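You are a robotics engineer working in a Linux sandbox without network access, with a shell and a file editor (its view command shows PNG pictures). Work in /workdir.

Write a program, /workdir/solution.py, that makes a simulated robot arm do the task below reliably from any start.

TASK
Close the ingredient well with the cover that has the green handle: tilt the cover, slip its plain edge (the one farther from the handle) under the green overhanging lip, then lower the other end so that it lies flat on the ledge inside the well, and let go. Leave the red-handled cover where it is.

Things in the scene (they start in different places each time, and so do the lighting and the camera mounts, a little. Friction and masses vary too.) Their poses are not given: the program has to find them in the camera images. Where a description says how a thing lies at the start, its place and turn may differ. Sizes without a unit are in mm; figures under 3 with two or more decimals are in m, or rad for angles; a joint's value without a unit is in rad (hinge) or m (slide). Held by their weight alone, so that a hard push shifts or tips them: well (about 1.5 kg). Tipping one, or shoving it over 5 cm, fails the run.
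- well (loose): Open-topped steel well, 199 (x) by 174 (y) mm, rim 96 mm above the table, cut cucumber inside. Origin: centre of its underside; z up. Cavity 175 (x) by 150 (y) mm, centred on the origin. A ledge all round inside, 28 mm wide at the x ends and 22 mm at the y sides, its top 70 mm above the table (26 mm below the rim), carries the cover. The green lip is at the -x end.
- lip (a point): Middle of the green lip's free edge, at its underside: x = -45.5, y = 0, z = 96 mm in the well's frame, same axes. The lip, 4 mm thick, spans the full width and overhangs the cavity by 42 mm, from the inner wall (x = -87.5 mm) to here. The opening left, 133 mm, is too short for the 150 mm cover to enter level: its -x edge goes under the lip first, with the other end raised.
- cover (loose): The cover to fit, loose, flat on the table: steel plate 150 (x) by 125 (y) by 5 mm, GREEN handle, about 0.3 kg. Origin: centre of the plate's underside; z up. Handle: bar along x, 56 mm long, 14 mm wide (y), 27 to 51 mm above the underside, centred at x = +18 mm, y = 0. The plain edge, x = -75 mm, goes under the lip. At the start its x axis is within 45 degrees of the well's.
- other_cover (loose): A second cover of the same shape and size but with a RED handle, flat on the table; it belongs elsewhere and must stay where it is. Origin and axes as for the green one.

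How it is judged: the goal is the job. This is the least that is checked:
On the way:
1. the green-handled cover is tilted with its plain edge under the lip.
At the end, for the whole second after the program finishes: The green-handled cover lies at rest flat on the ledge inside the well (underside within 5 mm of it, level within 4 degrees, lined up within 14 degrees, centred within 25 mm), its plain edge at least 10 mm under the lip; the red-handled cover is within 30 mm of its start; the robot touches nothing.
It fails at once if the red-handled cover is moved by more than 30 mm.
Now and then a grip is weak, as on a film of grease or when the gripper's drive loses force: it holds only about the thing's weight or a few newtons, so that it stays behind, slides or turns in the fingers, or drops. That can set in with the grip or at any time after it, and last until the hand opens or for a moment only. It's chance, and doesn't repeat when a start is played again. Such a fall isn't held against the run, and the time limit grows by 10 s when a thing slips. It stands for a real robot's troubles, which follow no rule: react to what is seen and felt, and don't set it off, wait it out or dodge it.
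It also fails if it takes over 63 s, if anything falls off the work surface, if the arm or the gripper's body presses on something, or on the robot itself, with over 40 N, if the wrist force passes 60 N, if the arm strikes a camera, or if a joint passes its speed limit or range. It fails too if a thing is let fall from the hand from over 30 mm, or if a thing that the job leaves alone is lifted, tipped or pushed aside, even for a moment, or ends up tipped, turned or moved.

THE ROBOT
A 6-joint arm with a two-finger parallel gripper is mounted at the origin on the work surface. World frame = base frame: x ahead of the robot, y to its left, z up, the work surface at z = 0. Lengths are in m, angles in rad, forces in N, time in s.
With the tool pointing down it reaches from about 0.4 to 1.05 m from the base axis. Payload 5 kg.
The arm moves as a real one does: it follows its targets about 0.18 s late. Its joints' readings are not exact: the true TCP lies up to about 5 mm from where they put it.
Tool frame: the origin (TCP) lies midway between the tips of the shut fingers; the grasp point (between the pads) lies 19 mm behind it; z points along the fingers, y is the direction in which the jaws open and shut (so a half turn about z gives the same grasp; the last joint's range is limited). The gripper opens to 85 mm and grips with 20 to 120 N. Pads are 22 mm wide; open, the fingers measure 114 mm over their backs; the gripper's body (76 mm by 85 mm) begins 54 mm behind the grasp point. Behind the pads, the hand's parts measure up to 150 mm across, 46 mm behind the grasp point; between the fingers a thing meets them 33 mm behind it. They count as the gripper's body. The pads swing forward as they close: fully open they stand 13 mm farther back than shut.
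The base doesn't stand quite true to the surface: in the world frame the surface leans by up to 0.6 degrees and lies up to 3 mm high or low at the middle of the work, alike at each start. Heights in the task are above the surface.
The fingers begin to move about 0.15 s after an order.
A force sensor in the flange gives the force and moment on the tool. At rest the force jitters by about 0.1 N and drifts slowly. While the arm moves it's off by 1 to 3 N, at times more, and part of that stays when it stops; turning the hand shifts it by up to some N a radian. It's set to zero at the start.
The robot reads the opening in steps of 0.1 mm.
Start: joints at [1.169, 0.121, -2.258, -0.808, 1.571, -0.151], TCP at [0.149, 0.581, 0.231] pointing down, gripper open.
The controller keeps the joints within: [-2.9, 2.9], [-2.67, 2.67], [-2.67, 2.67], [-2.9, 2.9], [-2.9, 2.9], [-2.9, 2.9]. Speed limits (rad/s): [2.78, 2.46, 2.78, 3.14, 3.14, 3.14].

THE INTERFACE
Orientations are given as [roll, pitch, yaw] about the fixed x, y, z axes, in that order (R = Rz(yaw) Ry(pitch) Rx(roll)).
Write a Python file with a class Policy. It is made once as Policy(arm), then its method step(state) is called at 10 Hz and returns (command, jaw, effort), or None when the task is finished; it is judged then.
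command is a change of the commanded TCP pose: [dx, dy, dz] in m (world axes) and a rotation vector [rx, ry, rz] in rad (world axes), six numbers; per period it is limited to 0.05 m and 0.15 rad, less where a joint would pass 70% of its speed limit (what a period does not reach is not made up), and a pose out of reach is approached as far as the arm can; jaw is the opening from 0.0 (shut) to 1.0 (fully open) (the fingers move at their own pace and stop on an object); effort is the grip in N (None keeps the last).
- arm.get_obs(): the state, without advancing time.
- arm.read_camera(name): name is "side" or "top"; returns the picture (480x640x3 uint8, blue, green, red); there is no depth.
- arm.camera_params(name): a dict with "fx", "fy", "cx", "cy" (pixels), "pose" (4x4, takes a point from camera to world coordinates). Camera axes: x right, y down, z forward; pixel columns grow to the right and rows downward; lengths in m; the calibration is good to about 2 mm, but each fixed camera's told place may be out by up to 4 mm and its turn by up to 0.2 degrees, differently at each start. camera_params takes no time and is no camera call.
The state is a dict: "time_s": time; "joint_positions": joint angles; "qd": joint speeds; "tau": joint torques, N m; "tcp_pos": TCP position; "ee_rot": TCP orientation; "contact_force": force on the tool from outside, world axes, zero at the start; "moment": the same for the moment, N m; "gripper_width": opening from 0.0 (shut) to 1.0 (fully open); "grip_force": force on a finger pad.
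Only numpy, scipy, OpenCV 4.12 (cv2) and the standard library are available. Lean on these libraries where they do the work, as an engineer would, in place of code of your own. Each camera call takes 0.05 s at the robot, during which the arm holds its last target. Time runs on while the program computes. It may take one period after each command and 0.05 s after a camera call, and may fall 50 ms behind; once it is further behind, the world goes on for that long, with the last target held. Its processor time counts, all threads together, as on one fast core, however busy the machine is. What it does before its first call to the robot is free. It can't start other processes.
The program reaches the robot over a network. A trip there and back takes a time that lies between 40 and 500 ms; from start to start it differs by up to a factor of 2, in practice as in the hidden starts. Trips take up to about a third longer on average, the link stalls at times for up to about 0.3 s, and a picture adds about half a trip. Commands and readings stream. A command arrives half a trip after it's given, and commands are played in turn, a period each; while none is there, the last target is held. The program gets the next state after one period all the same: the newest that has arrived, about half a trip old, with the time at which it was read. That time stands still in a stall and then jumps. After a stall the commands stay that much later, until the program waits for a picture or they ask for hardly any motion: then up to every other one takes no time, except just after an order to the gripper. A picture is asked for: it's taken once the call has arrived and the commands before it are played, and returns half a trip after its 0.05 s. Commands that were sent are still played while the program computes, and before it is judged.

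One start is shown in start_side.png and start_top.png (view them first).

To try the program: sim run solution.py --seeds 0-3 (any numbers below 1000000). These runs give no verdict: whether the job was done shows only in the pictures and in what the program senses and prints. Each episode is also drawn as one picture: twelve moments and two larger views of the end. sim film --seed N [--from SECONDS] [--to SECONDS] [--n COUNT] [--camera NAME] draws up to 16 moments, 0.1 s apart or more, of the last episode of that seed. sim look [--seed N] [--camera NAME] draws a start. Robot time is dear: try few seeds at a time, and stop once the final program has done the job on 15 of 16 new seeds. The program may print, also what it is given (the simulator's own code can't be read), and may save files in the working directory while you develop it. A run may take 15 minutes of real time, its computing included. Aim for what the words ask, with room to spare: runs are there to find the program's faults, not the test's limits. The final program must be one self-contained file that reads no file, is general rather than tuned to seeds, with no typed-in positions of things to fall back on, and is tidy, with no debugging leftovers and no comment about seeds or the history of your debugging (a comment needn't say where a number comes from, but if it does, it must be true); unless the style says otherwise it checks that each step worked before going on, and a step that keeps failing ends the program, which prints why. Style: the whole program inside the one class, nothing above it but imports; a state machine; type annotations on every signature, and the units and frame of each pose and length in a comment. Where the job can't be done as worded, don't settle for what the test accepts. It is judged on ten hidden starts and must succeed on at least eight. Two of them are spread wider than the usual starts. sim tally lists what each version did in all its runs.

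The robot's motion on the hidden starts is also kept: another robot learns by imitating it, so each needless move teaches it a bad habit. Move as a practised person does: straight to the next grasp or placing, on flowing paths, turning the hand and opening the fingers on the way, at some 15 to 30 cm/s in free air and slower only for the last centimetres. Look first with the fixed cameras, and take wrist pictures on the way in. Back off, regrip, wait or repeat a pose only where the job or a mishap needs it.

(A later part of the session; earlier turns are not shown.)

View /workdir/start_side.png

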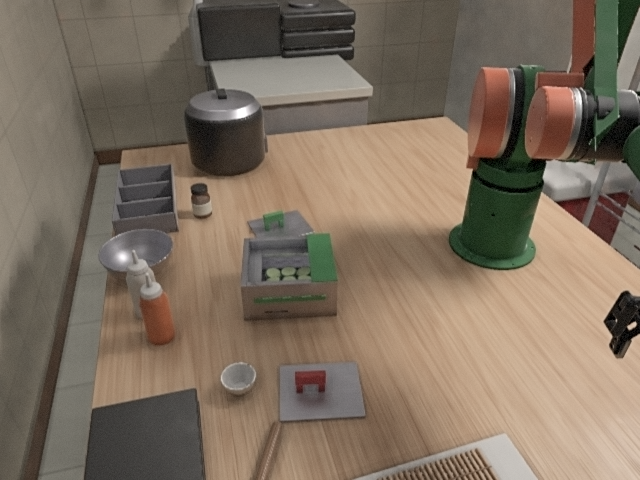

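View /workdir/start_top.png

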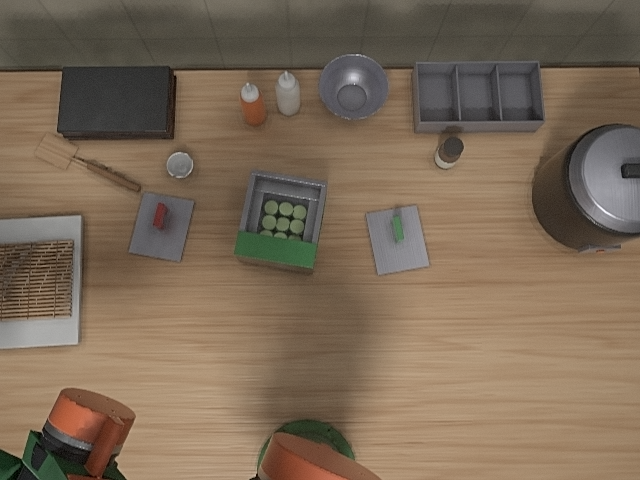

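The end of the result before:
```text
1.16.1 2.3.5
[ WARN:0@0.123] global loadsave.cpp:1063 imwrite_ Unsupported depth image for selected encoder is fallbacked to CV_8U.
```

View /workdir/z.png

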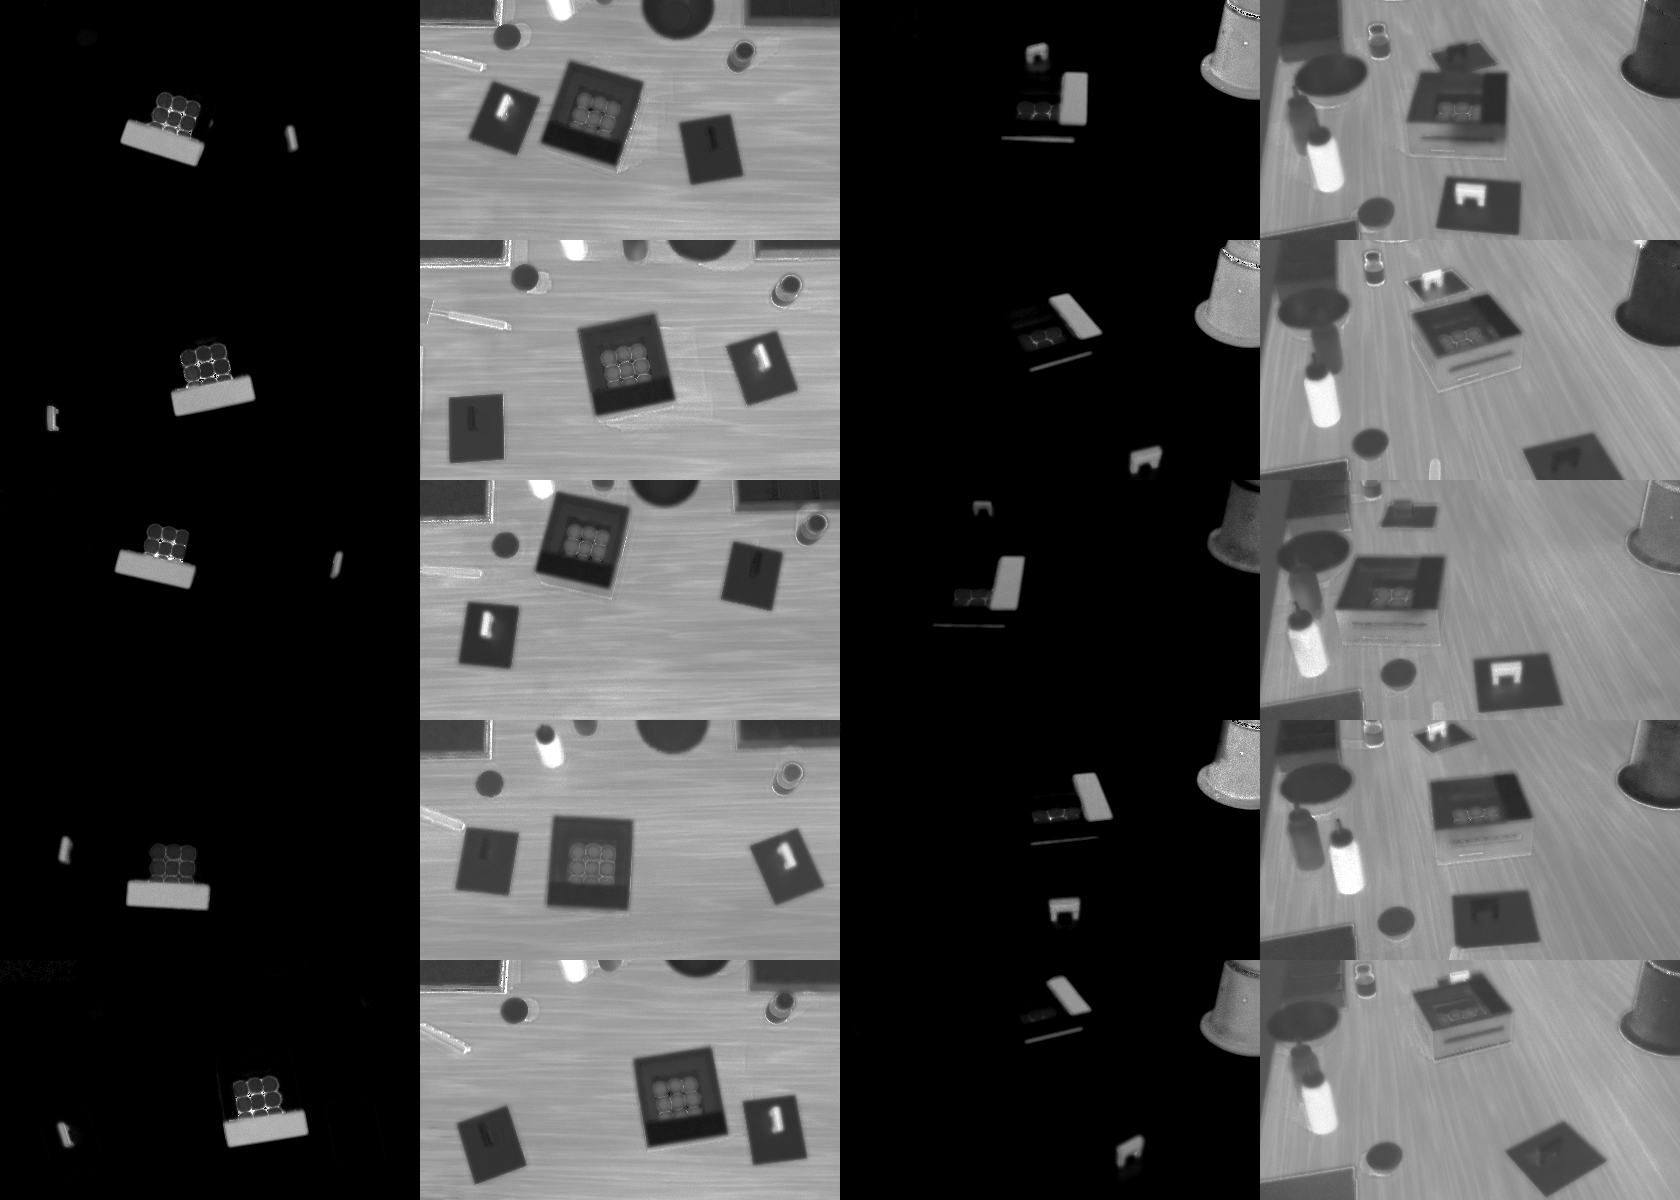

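```bash
cd /workdir; cat > vis.py <<'E'
from dataclasses import dataclass
from typing import Any, Callable

import cv2
import numpy as np
from scipy.optimize import differential_evolution
from scipy.spatial.transform import Rotation


class Policy:
    RIM_Z = 0.096
    LIP_TOP = 0.100
    LIP_X = -0.0455
    WELL_HALF = (0.0995, 0.087)
    CAVITY_HALF = (0.0875, 0.075)
    PLATE_HALF = (0.075, 0.0625)
    HANDLE = np.array([0.018, 0.0, 0.039])
    HANDLE_HALF = np.array([0.028, 0.007, 0.012])

    @dataclass
    class View:
        """One picture, reduced to the maps that the models are matched against."""
        lens: np.ndarray    # 3x3 camera matrix, pixels
        pose: np.ndarray    # 4x4, camera to world, m
        green: np.ndarray   # per pixel, 0 (not green) to 1 (green)
        edges: np.ndarray   # per pixel, edge strength times (cos, sin) of twice its normal's angle

        def project(self, points: np.ndarray) -> np.ndarray:
            """Pixels of points (world, m)."""
            rays = (points - self.pose[:3, 3]) @ (self.pose[:3, :3] @ self.lens.T)
            return rays[..., :2] / rays[..., 2:]

        def at_height(self, pixels: np.ndarray, z: float) -> np.ndarray:
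            """Points (world, m) where the pixels' rays meet the height z (world, m)."""
            rays = np.c_[pixels, np.ones(len(pixels))] @ (self.pose[:3, :3] @ np.linalg.inv(self.lens)).T
            return self.pose[:3, 3] + rays * ((z - self.pose[2, 3]) / rays[:, 2:])

    def __init__(self, arm: Any) -> None:
        self.arm = arm
        self.camera_shift = {"top": np.zeros(3), "side": np.zeros(3)}

    @staticmethod
    def frame(position: Any = (0, 0, 0), angles: Any = (0, 0, 0)) -> np.ndarray:
        """4x4 poses from positions (m) and roll, pitch, yaw (rad), singly or in stacks."""
        position, angles = np.broadcast_arrays(np.asarray(position, float), np.asarray(angles, float))
        pose = np.zeros(position.shape[:-1] + (4, 4))
        pose[..., :3, :3] = Rotation.from_euler("xyz", angles).as_matrix()
        pose[..., :3, 3] = position
        pose[..., 3, 3] = 1.0
        return pose

    @staticmethod
    def apply(pose: np.ndarray, points: Any) -> np.ndarray:
        """Points (m, in the pose's own frame) in the frame that the pose is given in."""
        return np.asarray(points) @ np.swapaxes(pose[..., :3, :3], -1, -2) + pose[..., None, :3, 3]

    @staticmethod
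    def rectangle(x_min: float, x_max: float, half_y: float, z: float) -> np.ndarray:
        """The four sides, as pairs of corners, of a level rectangle (m, a thing's own frame)."""
        corners = np.array([[x_min, -half_y, z], [x_max, -half_y, z], [x_max, half_y, z], [x_min, half_y, z]])
        return np.stack([corners, np.roll(corners, -1, axis=0)], axis=1)

    def look(self, name: str) -> View:
        """Take a picture with a fixed camera."""
        image = self.arm.read_camera(name).astype(np.float32) + 8.0
        params = self.arm.camera_params(name)
        lens = np.array([[params["fx"], 0, params["cx"]], [0, params["fy"], params["cy"]], [0, 0, 1]])
        pose = np.array(params["pose"], float)
        pose[:3, 3] += self.camera_shift[name]
        blue, green, red = cv2.split(cv2.GaussianBlur(image, (0, 0), 0.7))
        greenness = (green - np.maximum(blue, red)) / green
        channels = (np.log(blue + green + red), 3 * (red - blue) / (red + blue), 2 * greenness)
        xx = yy = xy = 0.0
        for channel in channels:
            dx, dy = (cv2.Sobel(channel, cv2.CV_32F, *order, scale=1 / 8) for order in ((1, 0), (0, 1)))
            xx, yy, xy = xx + dx * dx, yy + dy * dy, xy + dx * dy
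        strength = np.sqrt(xx + yy)
        edges = cv2.merge([xx - yy, 2 * xy]) / ((strength + 0.02) * (strength + 0.12))[..., None]
        return self.View(lens, pose, np.clip((greenness - 0.08) / 0.16, 0, 1), cv2.GaussianBlur(edges, (0, 0), 0.6))

    @staticmethod
    def sample(image: np.ndarray, pixels: np.ndarray) -> np.ndarray:
        """Interpolated values of an image at pixels shaped (poses, points, 2)."""
        return cv2.remap(image, pixels.astype(np.float32), None, cv2.INTER_LINEAR)

    def edge_match(self, view: View, poses: np.ndarray, lines: np.ndarray, visible=None) -> np.ndarray:
        starts, ends = self.apply(poses, lines[:, 0]), self.apply(poses, lines[:, 1])
        along = np.linspace(0.05, 0.95, 14)[:, None]
        points = (starts[:, :, None] + along * (ends - starts)[:, :, None]).reshape(len(poses), -1, 3)
        run = view.project(ends) - view.project(starts)
        twice = np.repeat(2 * np.arctan2(run[..., 1], run[..., 0]), len(along), axis=1)
        found = self.sample(view.edges, view.project(points))
        match = -found[..., 0] * np.cos(twice) - found[..., 1] * np.sin(twice)
        if visible is not None:
            match = match * visible(view, points)
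        return match.mean(axis=1)

    @staticmethod
    def search(score: Callable, spans: Any, size: int, rounds: int) -> tuple[np.ndarray, float]:
        """Maximise a vectorised score over parameters within plus or minus their spans."""
        best = differential_evolution(lambda x: -score(x.T), [(-s, s) for s in spans], popsize=size, maxiter=rounds,
                                      strategy="randtobest1bin", recombination=0.9, mutation=(0.4, 0.9), tol=1e-3, polish=False, vectorized=True, updating="deferred", seed=0)
        return best.x, -best.fun

    def green_patches(self, view: View, z: float) -> list[tuple[np.ndarray, float, float, float]]:
        """Centre (world, m), length, width (m) and heading (rad) of each green patch, taken to lie at height z."""
        mask = cv2.morphologyEx((view.green > 0.7).astype(np.uint8), cv2.MORPH_OPEN, np.ones((3, 3), np.uint8))
        patches = []
        for contour in cv2.findContours(mask, cv2.RETR_EXTERNAL, cv2.CHAIN_APPROX_NONE)[0]:
            outline = view.at_height(contour[:, 0], z)[:, :2].astype(np.float32)
            centre, sides, degrees = cv2.minAreaRect(outline)
            heading = np.radians(degrees + (90 if sides[1] > sides[0] else 0))
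            patches.append((np.array([*centre, z]), max(sides), min(sides), heading))
        return patches

    def fit_well(self, view, guess, reach):
        (out_x, out_y), (in_x, in_y) = self.WELL_HALF, self.CAVITY_HALF
        lip = self.rectangle(-out_x, self.LIP_X, out_y, self.LIP_TOP - 0.001)
        rim = self.rectangle(self.LIP_X, out_x, out_y, self.RIM_Z)[:3]
        lines = np.concatenate([lip, rim])
        inside = np.array([[x, y, self.LIP_TOP] for x in (-0.092, -0.053) for y in np.linspace(-0.08, 0.08, 5)])
        def poses(x):
            return guess @ self.frame(x * (1, 1, 0), x * (0, 0, 1))
        def score(x):
            p = poses(x)
            return self.edge_match(view, p, lines) + 0.5 * self.sample(view.green, view.project(self.apply(p, inside))).mean(axis=1)
        x, s = self.search(score, (reach, reach, 0.12), 12, 30)
        return poses(x), s - 0.5

    def find_well(self, top, side):
        fits = []
        for centre, length, width, heading in self.green_patches(top, self.LIP_TOP):
            if 0.15 < length < 0.20 and 0.04 < width < 0.09:
                for turn in (-np.pi / 2, np.pi / 2):
                    guess = self.frame(centre, (0, 0, heading + turn)) @ self.frame((0.0725, 0, -self.LIP_TOP))
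                    fits.append(self.fit_well(top, guess, 0.015))
        a, s = max(fits, key=lambda f: f[1])
        b, s2 = self.fit_well(side, a, 0.025)
        print('well', np.round([f[1] for f in fits], 2), round(s2, 2), np.round((b - a)[:3, 3] * 1e3, 1), np.degrees(Rotation.from_matrix((np.linalg.inv(a) @ b)[:3, :3]).as_rotvec()[2]).round(2), a[:3,3].round(3))
        return a, b
E
cat > t1.py <<'E'
import pickle,glob,cv2,numpy as np,time
from vis import Policy
class A:
    def __init__(s,d): s.d=d
    def read_camera(s,n): return s.d[n]
    def camera_params(s,n): return s.d[n+'_p']
D=[pickle.load(open(f,'rb')) for f in sorted(glob.glob('data/g*.pkl'))]
def draw(im,v,P,lines,half=70,k=4):
    px=v.project(Policy.apply(P,lines.reshape(-1,3)));c=px.mean(0).astype(int)
    M=np.array([[k,0,-k*(c[0]-half)],[0,k,-k*(c[1]-half)]],float)
    o=cv2.warpAffine(im,M,(2*half*k,2*half*k),flags=cv2.INTER_CUBIC)
    q=(px@M[:,:2].T+M[:,2]).reshape(-1,2,2)
    for a,b in q: cv2.line(o,tuple((a*16).astype(int)),tuple((b*16).astype(int)),(255,0,255),1,cv2.LINE_AA,4)
    return o
if __name__=='__main__':
  out=[]
  for d in D:
    p=Policy(A(d));t=time.process_time();top=p.look('top');side=p.look('side');t1=time.process_time()
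    a,b=p.find_well(top,side);print(t1-t,time.process_time()-t1)
    L=np.concatenate([p.rectangle(-.0995,-.0455,.087,.1),p.rectangle(-.0455,.0995,.087,.096),p.rectangle(-.0995,.0995,.087,0)[2:]])
    out.append(np.vstack([draw(d['top'],top,a,L),draw(d['side'],side,b,L)]))
  cv2.imwrite('z.png',np.hstack([out[i] for i in (0,3,8)]))
E
python3 t1.py
```

View /workdir/z.png

```text
well [0.54 0.31] 0.39 [ 3. 10.  0.] -0.15 [0.537 0.085 0.   ]
0.047592412000000195 0.057845626999999844
well [0.53 0.31] 0.46 [4.4 1.5 0. ] -0.1 [0.622 0.072 0.   ]
0.03581352400000015 0.05088337899999984
well [0.52 0.3 ] 0.42 [4.2 5.5 0. ] -0.07 [ 0.52  -0.054  0.   ]
0.03176998700000011 0.04766877599999986
well [0.53 0.32] 0.44 [3.9 8.5 0. ] -0.6 [0.505 0.036 0.   ]
0.0358685190000001 0.05114558899999988
well [-0.25 -0.18  0.51  0.31] 0.4 [4.3 8.1 0. ] -0.04 [0.683 0.093 0.   ]
0.03802907000000011 0.09564292399999985
well [-0.21 -0.18  0.52  0.31] 0.41 [3.8 7.  0. ] -0.48 [ 0.559 -0.096  0.   ]
0.037503400000000076 0.10044935299999991
well [0.5 0.3] 0.46 [0.5 7.3 0. ] -0.74 [0.489 0.079 0.   ]
0.03618592899999995 0.05012247400000014
well [-0.23 -0.2   0.54  0.3 ] 0.34 [ 2.1 15.5  0. ] -0.06 [ 0.502 -0.093  0.   ]
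0.0385051540000001 0.08935799499999986
well [-0.18 -0.17  0.6   0.33] 0.46 [4.7 6.8 0. ] -0.23 [ 0.627 -0.044  0.   ]
0.03878158400000009 0.10202067999999986
well [ 0.05 -0.02  0.56  0.31] 0.36 [0.7 1.1 0. ] 0.08 [ 0.642 -0.045  0.   ]
0.03641458399999964 0.08361525500000022
```

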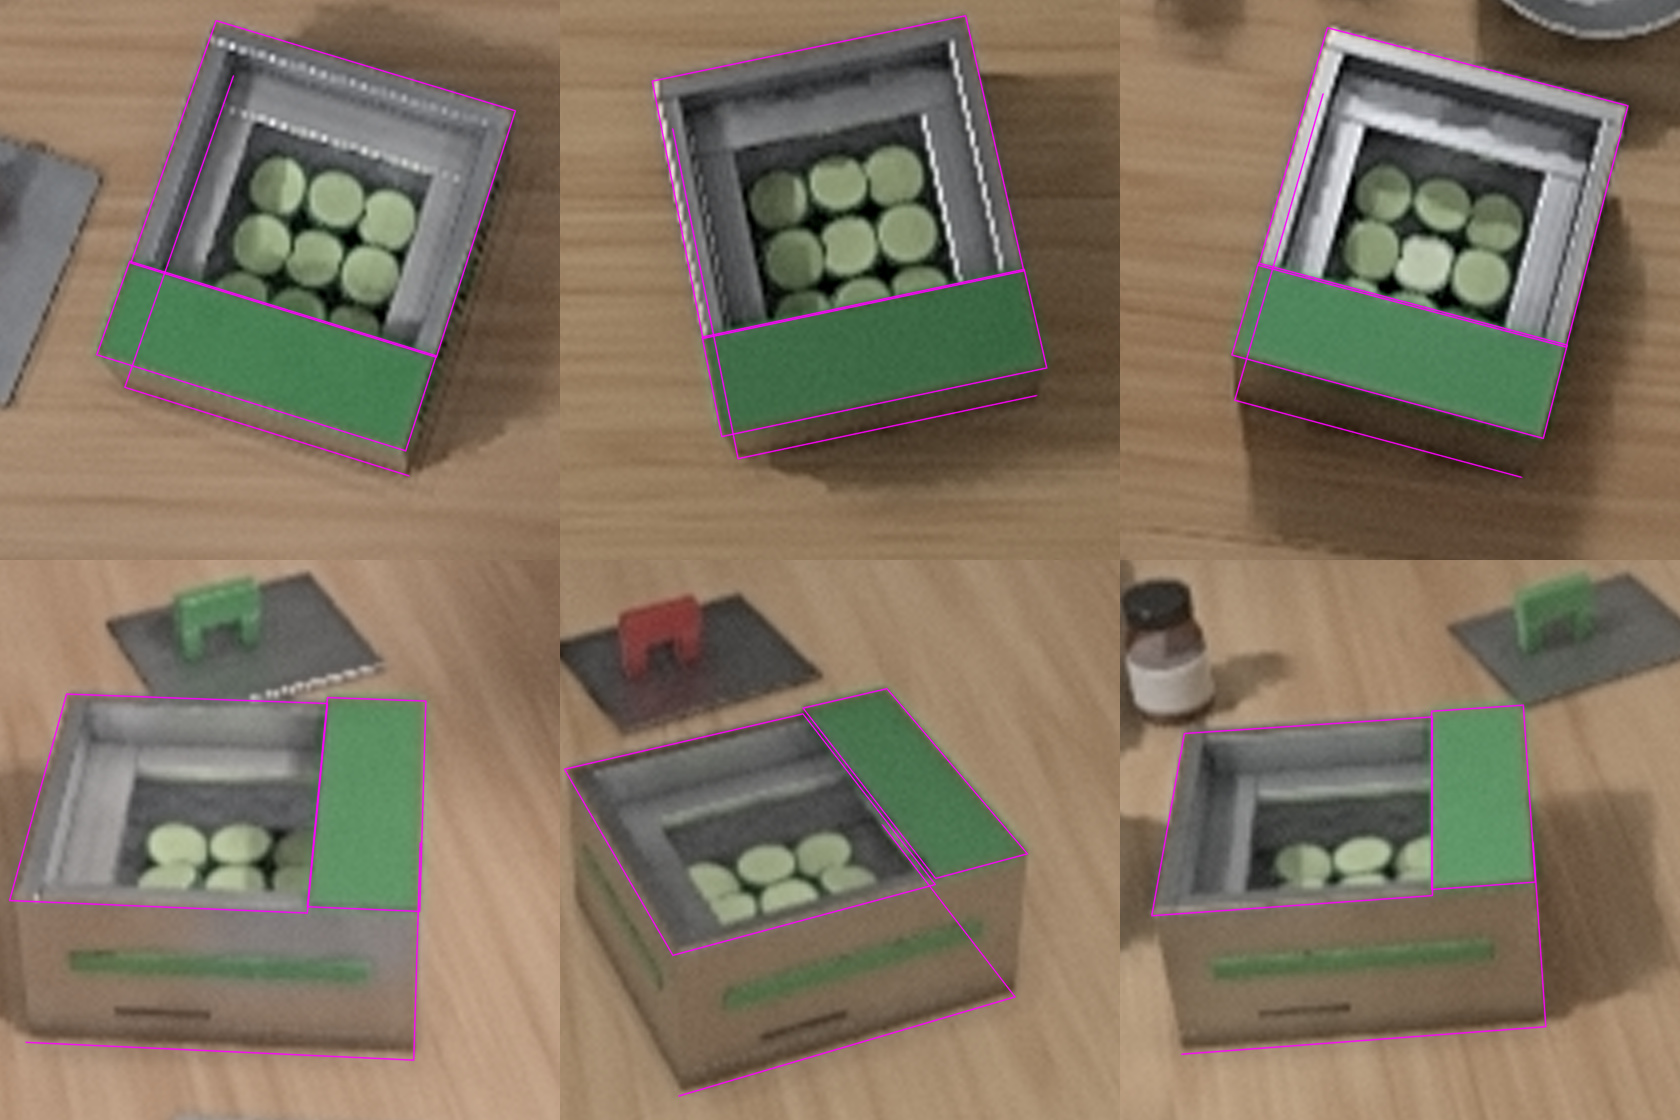

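```bash
cd /workdir; cat > solution.py <<'E'
from collections import deque
from dataclasses import dataclass, replace
from typing import Any, Callable, Optional

import cv2
import numpy as np
from scipy.optimize import differential_evolution
from scipy.spatial.transform import Rotation


class Policy:
    """Fits the green-handled cover into the ingredient well.

    A state machine: each state is a method that runs once a period and may queue a path.
        survey -> reach -> grasp -> carry -> line_up -> insert -> seat -> release -> withdraw
    A mishap leads through let_go and stand_clear back to survey.

    Lengths are in m, angles in rad, forces in N, times in s; poses are 4x4 matrices. Frames:
        world  the robot's base
        well   centre of the well's underside, z up, lip at -x
        cover  centre of the plate's underside, z up, plain edge at -x
        edge   the cover's frame moved to the middle of its plain edge
        hand   the grasp point between the pads, z towards the wrist, y along the jaws' travel
    """

    # The well (m, well frame).
    WELL_HALF = (0.0995, 0.087)
    CAVITY_HALF = (0.0875, 0.075)
    HOLE_HALF = (0.0595, 0.053)
    LEDGE_Z = 0.070
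    RIM_Z = 0.096
    LIP_TOP = 0.100
    LIP_X = -0.0455

    # The cover (m, cover frame).
    PLATE_HALF = (0.075, 0.0625)
    PLATE_TOP = 0.005
    HANDLE = np.array([0.018, 0.0, 0.039])
    HANDLE_HALF = np.array([0.028, 0.007, 0.012])
    GRASP_POINT = np.array([0.018, 0.0, 0.036])

    # The gripper.
    TCP_AHEAD = 0.019       # m from the grasp point to the TCP
    STROKE = 0.085          # m between the pads when fully open
    OPENING = 0.044         # m between the pads when passing the handle
    GRIP = 50.0             # N

    # The plain edge's way in: x and z (m, well frame) and the cover's tilt (rad).
    ENTRY = (-0.022, 0.112, 0.33)
    BELOW_LIP = (-0.026, 0.079, 0.31)
    UNDER_LIP = (-0.075, 0.077, 0.21)
    LEVEL = (-0.075, 0.074, 0.0)
    CARRY_Z = 0.135         # m, height of the plain edge above the table on the way to the well
    TRAVEL_Z = 0.200        # m, height of the empty hand above the table

    PERIOD = 0.1            # s
    FAST = 0.28             # m/s, in free air
    NEAR = 0.09             # m/s, for the last centimetres
    SNUG = 0.06             # m/s, inside the well
    TOUCH = 0.012           # m/s, feeling for the ledge
    ACCELERATION = 0.6      # m/s^2
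    TURN_RADIUS = 0.25      # m of path that a radian of turning counts as

    SUPPORT_FORCE = 6.0     # N upward: the cover is resting on something
    BLOCKED_FORCE = 18.0    # N: the hand or the cover has run into something
    MAX_TRIES = 4

    @dataclass
    class View:
        """One picture, reduced to the maps that the models are matched against."""

        lens: np.ndarray    # 3x3 camera matrix, pixels
        pose: np.ndarray    # camera in the world frame, m
        green: np.ndarray   # per pixel, from 0 (not green) to 1 (green)
        edges: np.ndarray   # per pixel, edge strength times (cos, sin) of twice its normal's angle

        def project(self, points: np.ndarray) -> np.ndarray:
            """Pixels of points (m, world)."""
            rays = (points - self.pose[:3, 3]) @ (self.pose[:3, :3] @ self.lens.T)
            return rays[..., :2] / rays[..., 2:]

        def at_height(self, pixels: np.ndarray, z: float) -> np.ndarray:
            """Points (m, world) where the pixels' rays meet the height z (m, world)."""
            rays = np.c_[pixels, np.ones(len(pixels))] @ (self.pose[:3, :3] @ np.linalg.inv(self.lens)).T
            return self.pose[:3, 3] + rays * ((z - self.pose[2, 3]) / rays[:, 2:])

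    def __init__(self, arm: Any) -> None:
        self.arm = arm
        self.hand_to_tcp = self.frame((0, 0, -self.TCP_AHEAD), (np.pi, 0, 0))   # TCP in the hand frame
        self.cover_to_edge = self.frame((-self.PLATE_HALF[0], 0, 0))            # edge in the cover frame
        self.camera_shift = {"top": np.zeros(3), "side": np.zeros(3)}           # m, world
        self.well = np.eye(4)                       # well in the world frame
        self.grip = self.frame(self.GRASP_POINT)    # hand in the cover frame
        self.sense(arm.get_obs())
        self.target = self.hand                     # commanded hand in the world frame
        self.path: deque[np.ndarray] = deque()      # coming targets, one a period
        self.opening = self.OPENING                 # m, ordered
        self.hanging_force = np.zeros(3)            # N, world, with the cover held clear of everything
        self.tries = 0
        self.looks = 0
        self.idle = 0.0                             # s in this state since its path ran out
        self.state: Optional[Callable[[], None]] = self.survey

    def step(self, state: dict) -> Optional[tuple[np.ndarray, float, float]]:
        """Run the present state and send the next target of its path."""
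        self.sense(state)
        self.state()
        if self.state is None:
            return None
        before = self.target @ self.hand_to_tcp
        if self.path:
            self.target = self.path.popleft()
        else:
            self.idle += self.PERIOD
        after = self.target @ self.hand_to_tcp
        turn = Rotation.from_matrix(after[:3, :3] @ before[:3, :3].T).as_rotvec()
        return np.r_[after[:3, 3] - before[:3, 3], turn], self.opening / self.STROKE, self.GRIP

    def sense(self, state: dict) -> None:
        """Take in the robot's readings."""
        self.hand = self.frame(state["tcp_pos"], state["ee_rot"]) @ np.linalg.inv(self.hand_to_tcp)  # world
        self.force = np.asarray(state["contact_force"], float)      # N, world
        self.width = state["gripper_width"] * self.STROKE           # m
        self.pad_force = state["grip_force"]                        # N

    def enter(self, state: Optional[Callable[[], None]], path: Any = ()) -> None:
        """Switch to a state, which follows the path (hand poses, world)."""
        self.state, self.path, self.idle = state, deque(path), 0.0

    def finish(self, message: str) -> None:
        print(message)
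        self.enter(None)

    # ---------------------------------------------------------------- states

    def survey(self) -> None:
        """Find the well and the cover, and set off for the handle."""
        top, side = self.look("top"), self.look("side")
        if not self.find_well(top, side):
            return self.finish("no well")
        cover = self.find_cover(top, side)
        if cover is None:
            return self.finish("no cover")
        self.grip = self.frame(self.GRASP_POINT)
        grasp = cover @ self.grip
        above = self.raised(grasp, self.TRAVEL_Z)
        stops = [(self.target, self.FAST, 0.0), *self.round_base(above), (above, self.FAST, 0.11),
                 (grasp @ self.frame((0, 0, 0.025)), self.FAST, 0.0), (grasp, self.NEAR, 0.0)]
        self.enter(self.reach, self.plan(stops))

    def reach(self) -> None:
        if not self.path:
            self.opening = 0.0
            self.enter(self.grasp)

    def grasp(self) -> None:
        if self.holding() and self.pad_force > 0.5 * self.GRIP:
            start = self.target @ np.linalg.inv(self.edge_to_hand())
            entry = self.edge_at(self.ENTRY)
            stops = [(start, self.FAST, 0.0), (self.raised(start, self.CARRY_Z), self.FAST, 0.06),
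                     (self.raised(entry, self.CARRY_Z), self.FAST, 0.06), (entry, self.FAST, 0.0)]
            self.enter(self.carry, self.plan(stops) @ self.edge_to_hand())
        elif self.idle > 3:
            self.finish("no grasp")

    def carry(self) -> None:
        if not self.holding():
            return self.finish("lost")
        if not self.path:
            self.look("side"); self.look("top")
            self.enter(self.line_up)

    def line_up(self) -> None:
        self.hanging_force = self.force
        start = self.target @ np.linalg.inv(self.edge_to_hand())
        stops = [(start, self.NEAR, 0.0), (self.edge_at(self.BELOW_LIP), self.NEAR, 0.015),
                 (self.edge_at(self.UNDER_LIP), self.SNUG, 0.01), (self.edge_at(self.LEVEL), self.SNUG, 0.0)]
        self.enter(self.insert, self.plan(stops) @ self.edge_to_hand())

    def insert(self) -> None:
        if not self.path:
            low = self.frame((0, 0, -0.014)) @ self.target
            self.enter(self.seat, self.plan([(self.target, self.TOUCH, 0), (low, self.TOUCH, 0)]))

    def seat(self) -> None:
        if (self.force - self.hanging_force)[2] > self.SUPPORT_FORCE or self.idle > 0.6:
            self.opening = self.OPENING
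            self.enter(self.release, [self.hand])

    def release(self) -> None:
        if self.width > 0.025:
            up = self.raised(self.target, self.TRAVEL_Z)
            self.enter(self.withdraw, self.plan([(self.target, self.FAST, 0), (up, self.FAST, 0)]))

    def withdraw(self) -> None:
        if not self.path:
            self.look("side"); self.look("top")
            self.finish("done")

    def holding(self) -> bool:
        """Whether the pads stand the handle's width apart."""
        return abs(self.width - 2 * self.HANDLE_HALF[1]) < 0.004

    # ---------------------------------------------------------------- geometry and paths

    @staticmethod
    def frame(position: Any = (0, 0, 0), angles: Any = (0, 0, 0)) -> np.ndarray:
        """Poses from positions (m) and roll, pitch, yaw (rad), singly or in stacks."""
        position, angles = np.broadcast_arrays(np.asarray(position, float), np.asarray(angles, float))
        pose = np.zeros(position.shape[:-1] + (4, 4))
        pose[..., :3, :3] = Rotation.from_euler("xyz", angles.copy()).as_matrix()
        pose[..., :3, 3] = position
        pose[..., 3, 3] = 1.0
        return pose

    @staticmethod
    def angles(pose: np.ndarray) -> np.ndarray:
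        """Roll, pitch and yaw (rad) of a pose."""
        return Rotation.from_matrix(pose[..., :3, :3]).as_euler("xyz")

    @staticmethod
    def apply(pose: np.ndarray, points: Any) -> np.ndarray:
        """Points (m) given in a pose's own frame, in the frame that the pose is given in."""
        return np.asarray(points) @ np.swapaxes(pose[..., :3, :3], -1, -2) + pose[..., None, :3, 3]

    @staticmethod
    def rectangle(x_min: float, x_max: float, half_y: float, z: float) -> np.ndarray:
        """The sides (-y, +x, +y, -x) of a level rectangle, as pairs of corners (m, a thing's own frame)."""
        corners = np.array([[x_min, -half_y, z], [x_max, -half_y, z], [x_max, half_y, z], [x_min, half_y, z]])
        return np.stack([corners, np.roll(corners, -1, axis=0)], axis=1)

    def raised(self, pose: np.ndarray, height: float) -> np.ndarray:
        """The pose (world) moved straight up, if need be, to a height (m) above the table."""
        return self.frame((0, 0, max(0.0, self.well[2, 3] + height - pose[2, 3]))) @ pose

    def edge_at(self, place: tuple[float, float, float]) -> np.ndarray:
        """Edge pose (world) for an x and z (m, well frame) and a tilt (rad)."""
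        x, z, tilt = place
        return self.well @ self.frame((x, 0, z), (0, -tilt, 0))

    def edge_to_hand(self) -> np.ndarray:
        """The hand in the edge frame."""
        return np.linalg.inv(self.cover_to_edge) @ self.grip

    def round_base(self, goal: np.ndarray) -> list[tuple[np.ndarray, float, float]]:
        """A stop that bends the way to the goal (hand, world) outwards if it passes too near the base."""
        middle = (self.target[:3, 3] + goal[:3, 3]) / 2
        radius = np.hypot(*middle[:2])
        if radius > 0.48:
            return []
        middle[:2] *= 0.53 / radius
        return [(self.frame(middle, (self.angles(self.target) + self.angles(goal)) / 2), self.FAST, 0.3)]

    def plan(self, stops: list[tuple[np.ndarray, float, float]]) -> np.ndarray:
        """Poses (world), one a period, along a path with rounded corners that starts and ends at rest.

        A stop is a pose (world), the speed (m/s) on the way to it, and the distance (m) before and
        after it over which its corner is rounded.
        """
        knots = np.array([np.r_[pose[:3, 3], self.TURN_RADIUS * self.angles(pose)] for pose, _, _ in stops])
        legs = np.diff(knots, axis=0)
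        lengths = np.maximum(np.linalg.norm(legs, axis=1), 1e-9)
        rounding = np.array([stop[2] for stop in stops])
        fit = np.minimum(1 / lengths, 1 / np.maximum(rounding[:-1] + rounding[1:], 1e-9))
        t = np.linspace(0, 1, 40)[:, None]
        points, limits = [], []
        for i, leg in enumerate(legs):
            begin, end = knots[i] + leg * fit[i] * rounding[i], knots[i + 1] - leg * fit[i] * rounding[i + 1]
            if points:
                points.append((1 - t) ** 2 * points[-1][-1] + 2 * t * (1 - t) * knots[i] + t ** 2 * begin)
                limits.append(np.linspace(stops[i][1], stops[i + 1][1], len(t)))
            points.append(begin + t * (end - begin))
            limits.append(np.full(len(t), stops[i + 1][1]))
        points, limits = np.concatenate(points), np.concatenate(limits)
        limits[[0, -1]] = 0.0
        steps = np.linalg.norm(np.diff(points, axis=0), axis=1)
        distance = np.r_[0, np.cumsum(steps)]
        speed = np.sqrt(np.min(limits ** 2 + 2 * self.ACCELERATION * np.abs(distance[:, None] - distance), axis=1))
        clock = np.r_[0, np.cumsum(2 * steps / np.maximum(speed[:-1] + speed[1:], 1e-6))]
        ticks = np.linspace(0, clock[-1], max(1, int(np.ceil(clock[-1] / self.PERIOD))) + 1)[1:]
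        samples = np.column_stack([np.interp(ticks, clock, column) for column in points.T])
        return self.frame(samples[:, :3], samples[:, 3:] / self.TURN_RADIUS)

    # ---------------------------------------------------------------- vision

    def look(self, name: str) -> View:
        """Take a picture with a fixed camera."""
        image = self.arm.read_camera(name).astype(np.float32) + 8.0
        params = self.arm.camera_params(name)
        lens = np.array([[params["fx"], 0, params["cx"]], [0, params["fy"], params["cy"]], [0, 0, 1]])
        pose = self.frame(self.camera_shift[name]) @ params["pose"]
        blue, green, red = cv2.split(cv2.GaussianBlur(image, (0, 0), 0.7))
        greenness = (green - np.maximum(blue, red)) / green
        xx = yy = xy = 0.0
        for channel in (np.log(blue + green + red), 3 * (red - blue) / (red + blue), 2 * greenness):
            dx, dy = (cv2.Sobel(channel, cv2.CV_32F, *order, scale=1 / 8) for order in ((1, 0), (0, 1)))
            xx, yy, xy = xx + dx * dx, yy + dy * dy, xy + dx * dy
        strength = np.sqrt(xx + yy)
        edges = cv2.merge([xx - yy, 2 * xy]) / ((strength + 0.02) * (strength + 0.12))[..., None]
        return self.View(lens, pose, np.clip((greenness - 0.08) / 0.16, 0, 1), cv2.GaussianBlur(edges, (0, 0), 0.6))

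    @staticmethod
    def sample(image: np.ndarray, pixels: np.ndarray) -> np.ndarray:
        """Interpolated values of an image at pixels shaped (poses, points, 2)."""
        return cv2.remap(image, pixels.astype(np.float32), None, cv2.INTER_LINEAR)

    @staticmethod
    def search(score: Callable[[np.ndarray], np.ndarray], spans: Any, size: int,
               rounds: int) -> tuple[np.ndarray, float]:
        """The parameters, each within plus or minus its span, with the highest score, and that score."""
        best = differential_evolution(lambda x: -score(x.T), [(-span, span) for span in spans], popsize=size,
                                      maxiter=rounds, strategy="randtobest1bin", mutation=(0.4, 0.9),
                                      recombination=0.9, tol=1e-3, polish=False, vectorized=True,
                                      updating="deferred", rng=0)
        return best.x, -best.fun

    def edge_match(self, view: View, poses: np.ndarray, lines: np.ndarray) -> np.ndarray:
        """For each pose (world), how well a model's lines (m, its own frame) lie on the picture's edges."""
        starts, ends = (view.project(self.apply(poses, lines[:, end])) for end in (0, 1))
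        along = np.linspace(0.05, 0.95, 14)[:, None]
        run = ends - starts
        pixels = starts[:, :, None] + along * run[:, :, None]
        found = self.sample(view.edges, pixels.reshape(len(poses), -1, 2)).reshape(pixels.shape).mean(axis=2)
        twice = 2 * np.arctan2(run[..., 1], run[..., 0])
        return -(found[..., 0] * np.cos(twice) + found[..., 1] * np.sin(twice)).mean(axis=1)

    def green_match(self, view: View, poses: np.ndarray, points: np.ndarray) -> np.ndarray:
        """For each pose (world), the share of a model's points (m, its own frame) that look green."""
        return self.sample(view.green, view.project(self.apply(poses, points))).mean(axis=1)

    def green_patches(self, view: View, z: float) -> list[tuple[np.ndarray, float, float]]:
        """Pose (world, x along it), length and width (m) of each green patch, taken to be at height z (m, world)."""
        mask = cv2.morphologyEx((view.green > 0.7).astype(np.uint8), cv2.MORPH_OPEN, np.ones((3, 3), np.uint8))
        patches = []
        for contour in cv2.findContours(mask, cv2.RETR_EXTERNAL, cv2.CHAIN_APPROX_NONE)[0]:
            centre, sides, degrees = cv2.minAreaRect(view.at_height(contour[:, 0], z)[:, :2].astype(np.float32))
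            heading = np.radians(degrees + (90 if sides[1] > sides[0] else 0))
            patches.append((self.frame((*centre, z), (0, 0, heading)), max(sides), min(sides)))
        return patches

    def fit_well(self, view: View, guess: np.ndarray, reach: float) -> tuple[np.ndarray, float]:
        """The well's pose (world) within reach (m) of a guess and at its height, and the edge match there."""
        half_x, half_y = self.WELL_HALF
        lines = np.concatenate([self.rectangle(-half_x, self.LIP_X, half_y, self.LIP_TOP),
                                self.rectangle(self.LIP_X, half_x, half_y, self.RIM_Z)[:3]])
        lip = np.array([[x, y, self.LIP_TOP] for x in (-0.092, -0.053) for y in np.linspace(-0.08, 0.08, 5)])

        def poses(x: np.ndarray) -> np.ndarray:
            return guess @ self.frame(x * (1, 1, 0), x * (0, 0, 1))

        def score(x: np.ndarray) -> np.ndarray:
            wells = poses(x)
            return self.edge_match(view, wells, lines) + 0.5 * (self.green_match(view, wells, lip) - 1)

        best, match = self.search(score, (reach, reach, 0.12), 12, 30)
        return poses(best), match

    def find_well(self, top: View, side: View) -> bool:
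        """Locate the well in both pictures, and shift the cameras so that they agree on it."""
        fits = [self.fit_well(top, patch @ self.frame(angles=(0, 0, turn))
                              @ self.frame(((self.WELL_HALF[0] - self.LIP_X) / 2, 0, -self.LIP_TOP)), 0.015)
                for patch, length, width in self.green_patches(top, self.LIP_TOP)
                if 0.15 < length < 0.20 and 0.04 < width < 0.09 for turn in (-np.pi / 2, np.pi / 2)]
        from_top, match = max(fits, key=lambda fit: fit[1], default=(None, 0.0))
        if match < 0.25:
            return False
        from_side, _ = self.fit_well(side, from_top, 0.03)

        # Least squares: the rim's centre is near both lines of sight and near its nominal height.
        rim = np.array([0, 0, self.RIM_Z])
        sights = []
        for name, view, fit in (("top", top, from_top), ("side", side, from_side)):
            seen = fit[:3, 3] + rim
            ray = seen - view.pose[:3, 3]
            sights.append((name, view, seen, np.eye(3) - np.outer(ray, ray) / (ray @ ray)))
        centre = np.linalg.solve(sum(across for *_, across in sights) + np.diag([0, 0, 1.0]),
                                 sum(across @ seen for *_, seen, across in sights) + rim)
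        for name, view, seen, across in sights:
            self.camera_shift[name] = across @ (centre - seen)
            view.pose[:3, 3] += self.camera_shift[name]
        self.well = self.frame(centre - rim, self.angles(from_top))
        return True

    def cover_match(self, view: View, covers: np.ndarray) -> np.ndarray:
        """For each cover pose (world), how well its plate and handle fit the picture."""
        half_x, half_y = self.PLATE_HALF
        outline = self.rectangle(-half_x, half_x, half_y, 0.7 * self.PLATE_TOP)
        bar = self.HANDLE + 0.9 * self.HANDLE_HALF * [[x, y, z] for x in np.linspace(-1, 1, 7)
                                                      for y in (-0.7, 0.7) for z in (-1, 0, 1)]
        return self.edge_match(view, covers, outline) + 0.6 * (self.green_match(view, covers, bar) - 1)

    def find_cover(self, top: View, side: View) -> Optional[np.ndarray]:
        """The cover's pose (world) if it lies flat on the table."""
        def fit(guess: np.ndarray, views: list, spans: tuple) -> tuple[np.ndarray, float]:
            def poses(x: np.ndarray) -> np.ndarray:
                return guess @ self.frame(x[..., :3], x[..., 3:] * (0, 0, 1)) @ self.frame(-self.HANDLE)

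            best, match = self.search(lambda x: sum(w * self.cover_match(view, poses(x)) for view, w in views), spans, 12, 35)
            return poses(best), match

        fits = [fit(patch @ self.frame(angles=(0, 0, turn)), [(top, 0.7), (side, 0.3)], (0.012, 0.012, 0.008, 0.4))
                for patch, length, width in self.green_patches(top, self.well[2, 3] + self.HANDLE[2])
                if 0.04 < length < 0.085 and width < 0.045 for turn in (0, np.pi)]
        print([round(f[1], 2) for f in fits])
        cover, match = max(fits, key=lambda fit: fit[1], default=(None, 0.0))
        return cover if match > 0.2 else None
E
cat > t2.py <<'E'
from t1 import *
from solution import Policy
A.get_obs=lambda s:s.d['st']
out=[]
def cl(p):
    h,s=p.HANDLE,p.HANDLE_HALF
    return np.concatenate([p.rectangle(-.075,.075,.0625,.005),p.rectangle(h[0]-s[0],h[0]+s[0],.007,.051)])
if __name__=='__main__':
  for d in D:
    p=Policy(A(d));top=p.look('top');side=p.look('side');p.find_well(top,side);t=time.process_time()
    c=p.find_cover(top,side);print(round(time.process_time()-t,2),p.well[:3,3].round(4),c[:3,3].round(4),np.degrees(p.angles(c)[2]).round(1),np.degrees(p.angles(p.well)[2]).round(1))
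    out.append(np.vstack([draw(d['top'],top,c,cl(p),55,3),draw(d['side'],side,c,cl(p),55,3)]))
  cv2.imwrite('z.png',np.vstack([np.hstack(out[:5]),np.hstack(out[5:])]))
E
python3 t2.py
cat > devtail.py <<'E'

import pickle, time, copy
_P = Policy
class Rec:
    def __init__(s, arm, log): s.a=arm; s.log=log
    def get_obs(s): return s.a.get_obs()
    def camera_params(s,n): return s.a.camera_params(n)
    def read_camera(s,n):
        im=s.a.read_camera(n); p=s.p
        s.log['pics'].append(dict(name=n,im=im,par=s.a.camera_params(n),obs=s.a.get_obs(),state=p.state.__name__,target=p.target.copy(),well=p.well.copy(),grip=p.grip.copy(),shift=copy.deepcopy(p.camera_shift)))
        return im
class Policy(_P):
    def __init__(s, arm):
        s.log={'pics':[],'steps':[]}; r=Rec(arm,s.log); r.p=s
        s.fn='/workdir/data/r%d.pkl'%time.time_ns(); s.prev=None; s.n=0
        super().__init__(r)
    def step(s, st):
        out=super().step(st)
        name=s.state.__name__ if s.state else None
        s.n=s.n+1 if name==s.prev else 0
        if name!=s.prev: print('%.1f'%st['time_s'],name,end=' | ')
        s.prev=name
        s.log['steps'].append(dict(st=st,state=name,target=s.target.copy(),hand=s.hand.copy(),well=s.well.copy(),grip=s.grip.copy()))
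        if out is None or st['time_s']>60:
            pickle.dump(s.log,open(s.fn,'wb')); print(s.fn)
        elif 'inject' in globals(): out=inject(s,name,out)
        return out
E
cat > show.py <<'E'
import pickle,glob,sys,numpy as np
from solution import Policy as P
np.set_printoptions(precision=1,suppress=True,linewidth=200)
L=pickle.load(open(sorted(glob.glob('data/r*.pkl'))[int(sys.argv[1])],'rb'))
t0,t1=(float(sys.argv[2]),float(sys.argv[3])) if len(sys.argv)>2 else (0,99)
for s in L['steps']:
    st=s['st'];W=np.linalg.inv(s['well'])
    if t0<=st['time_s']<=t1:
        f=lambda a,k=1:' '.join('%6.*f'%(k,x) for x in a)
        print('%5.2f %-9s'%(st['time_s'],s['state']),'T',f((W@s['target'])[:3,3]*1e3),'H',f((W@s['hand'])[:3,3]*1e3),'p%5.1f'%np.degrees(P.angles(s['hand'])[1]),'F',f(W[:3,:3]@st['contact_force']),'M',f(W[:3,:3]@st['moment'],2),'w %.1f g %.1f'%(st['gripper_width']*85,st['grip_force']))
E
```

View /workdir/z.png

```text
[np.float64(-0.19), np.float64(-0.18), np.float64(-0.26), np.float64(-0.23), np.float64(0.35), np.float64(0.06)]
0.27 [ 0.5378  0.087  -0.0027] [ 0.4767 -0.1848 -0.0017] 10.4 -16.7
[np.float64(0.06), np.float64(0.38)]
0.1 [ 0.6243  0.0718 -0.0011] [ 0.4705 -0.4327 -0.0007] -4.0 15.7
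[np.float64(-0.16), np.float64(-0.14), np.float64(0.05), np.float64(0.32)]
0.18 [ 0.5214 -0.053  -0.0017] [ 0.3563  0.2563 -0.0028] -21.0 -7.2
[np.float64(0.46), np.float64(0.12)]
0.1 [ 0.5065  0.0377 -0.0024] [ 0.3786  0.3814 -0.0007] 4.4 12.1
[np.float64(-0.31), np.float64(-0.27), np.float64(-0.06), np.float64(0.24)]
0.18 [ 0.6855  0.0945 -0.0025] [ 0.6174 -0.3017 -0.0011] -15.1 -14.7
[np.float64(0.08), np.float64(0.32)]
0.1 [ 0.5613 -0.095  -0.002 ] [ 0.5343 -0.3802 -0.0035] -15.9 3.1
[np.float64(-0.13), np.float64(-0.09), np.float64(0.11), np.float64(0.37)]
0.19 [ 0.4887  0.0801 -0.0017] [ 0.5167  0.3231 -0.0022] -7.5 -4.1
[np.float64(0.43), np.float64(0.1)]
0.08 [ 0.503  -0.0905 -0.0034] [0.402  0.3362 0.    ] 21.2 10.0
[np.float64(-0.25), np.float64(-0.2), np.float64(0.39), np.float64(0.08)]
0.16 [ 0.6296 -0.0431 -0.0021] [ 0.4372 -0.3388 -0.0005] 14.9 -9.0
[np.float64(0.03), np.float64(0.32)]
0.11 [ 6.419e-01 -4.490e-02 -3.000e-04] [0.5048 0.3477 0.0015] -5.7 9.7
```

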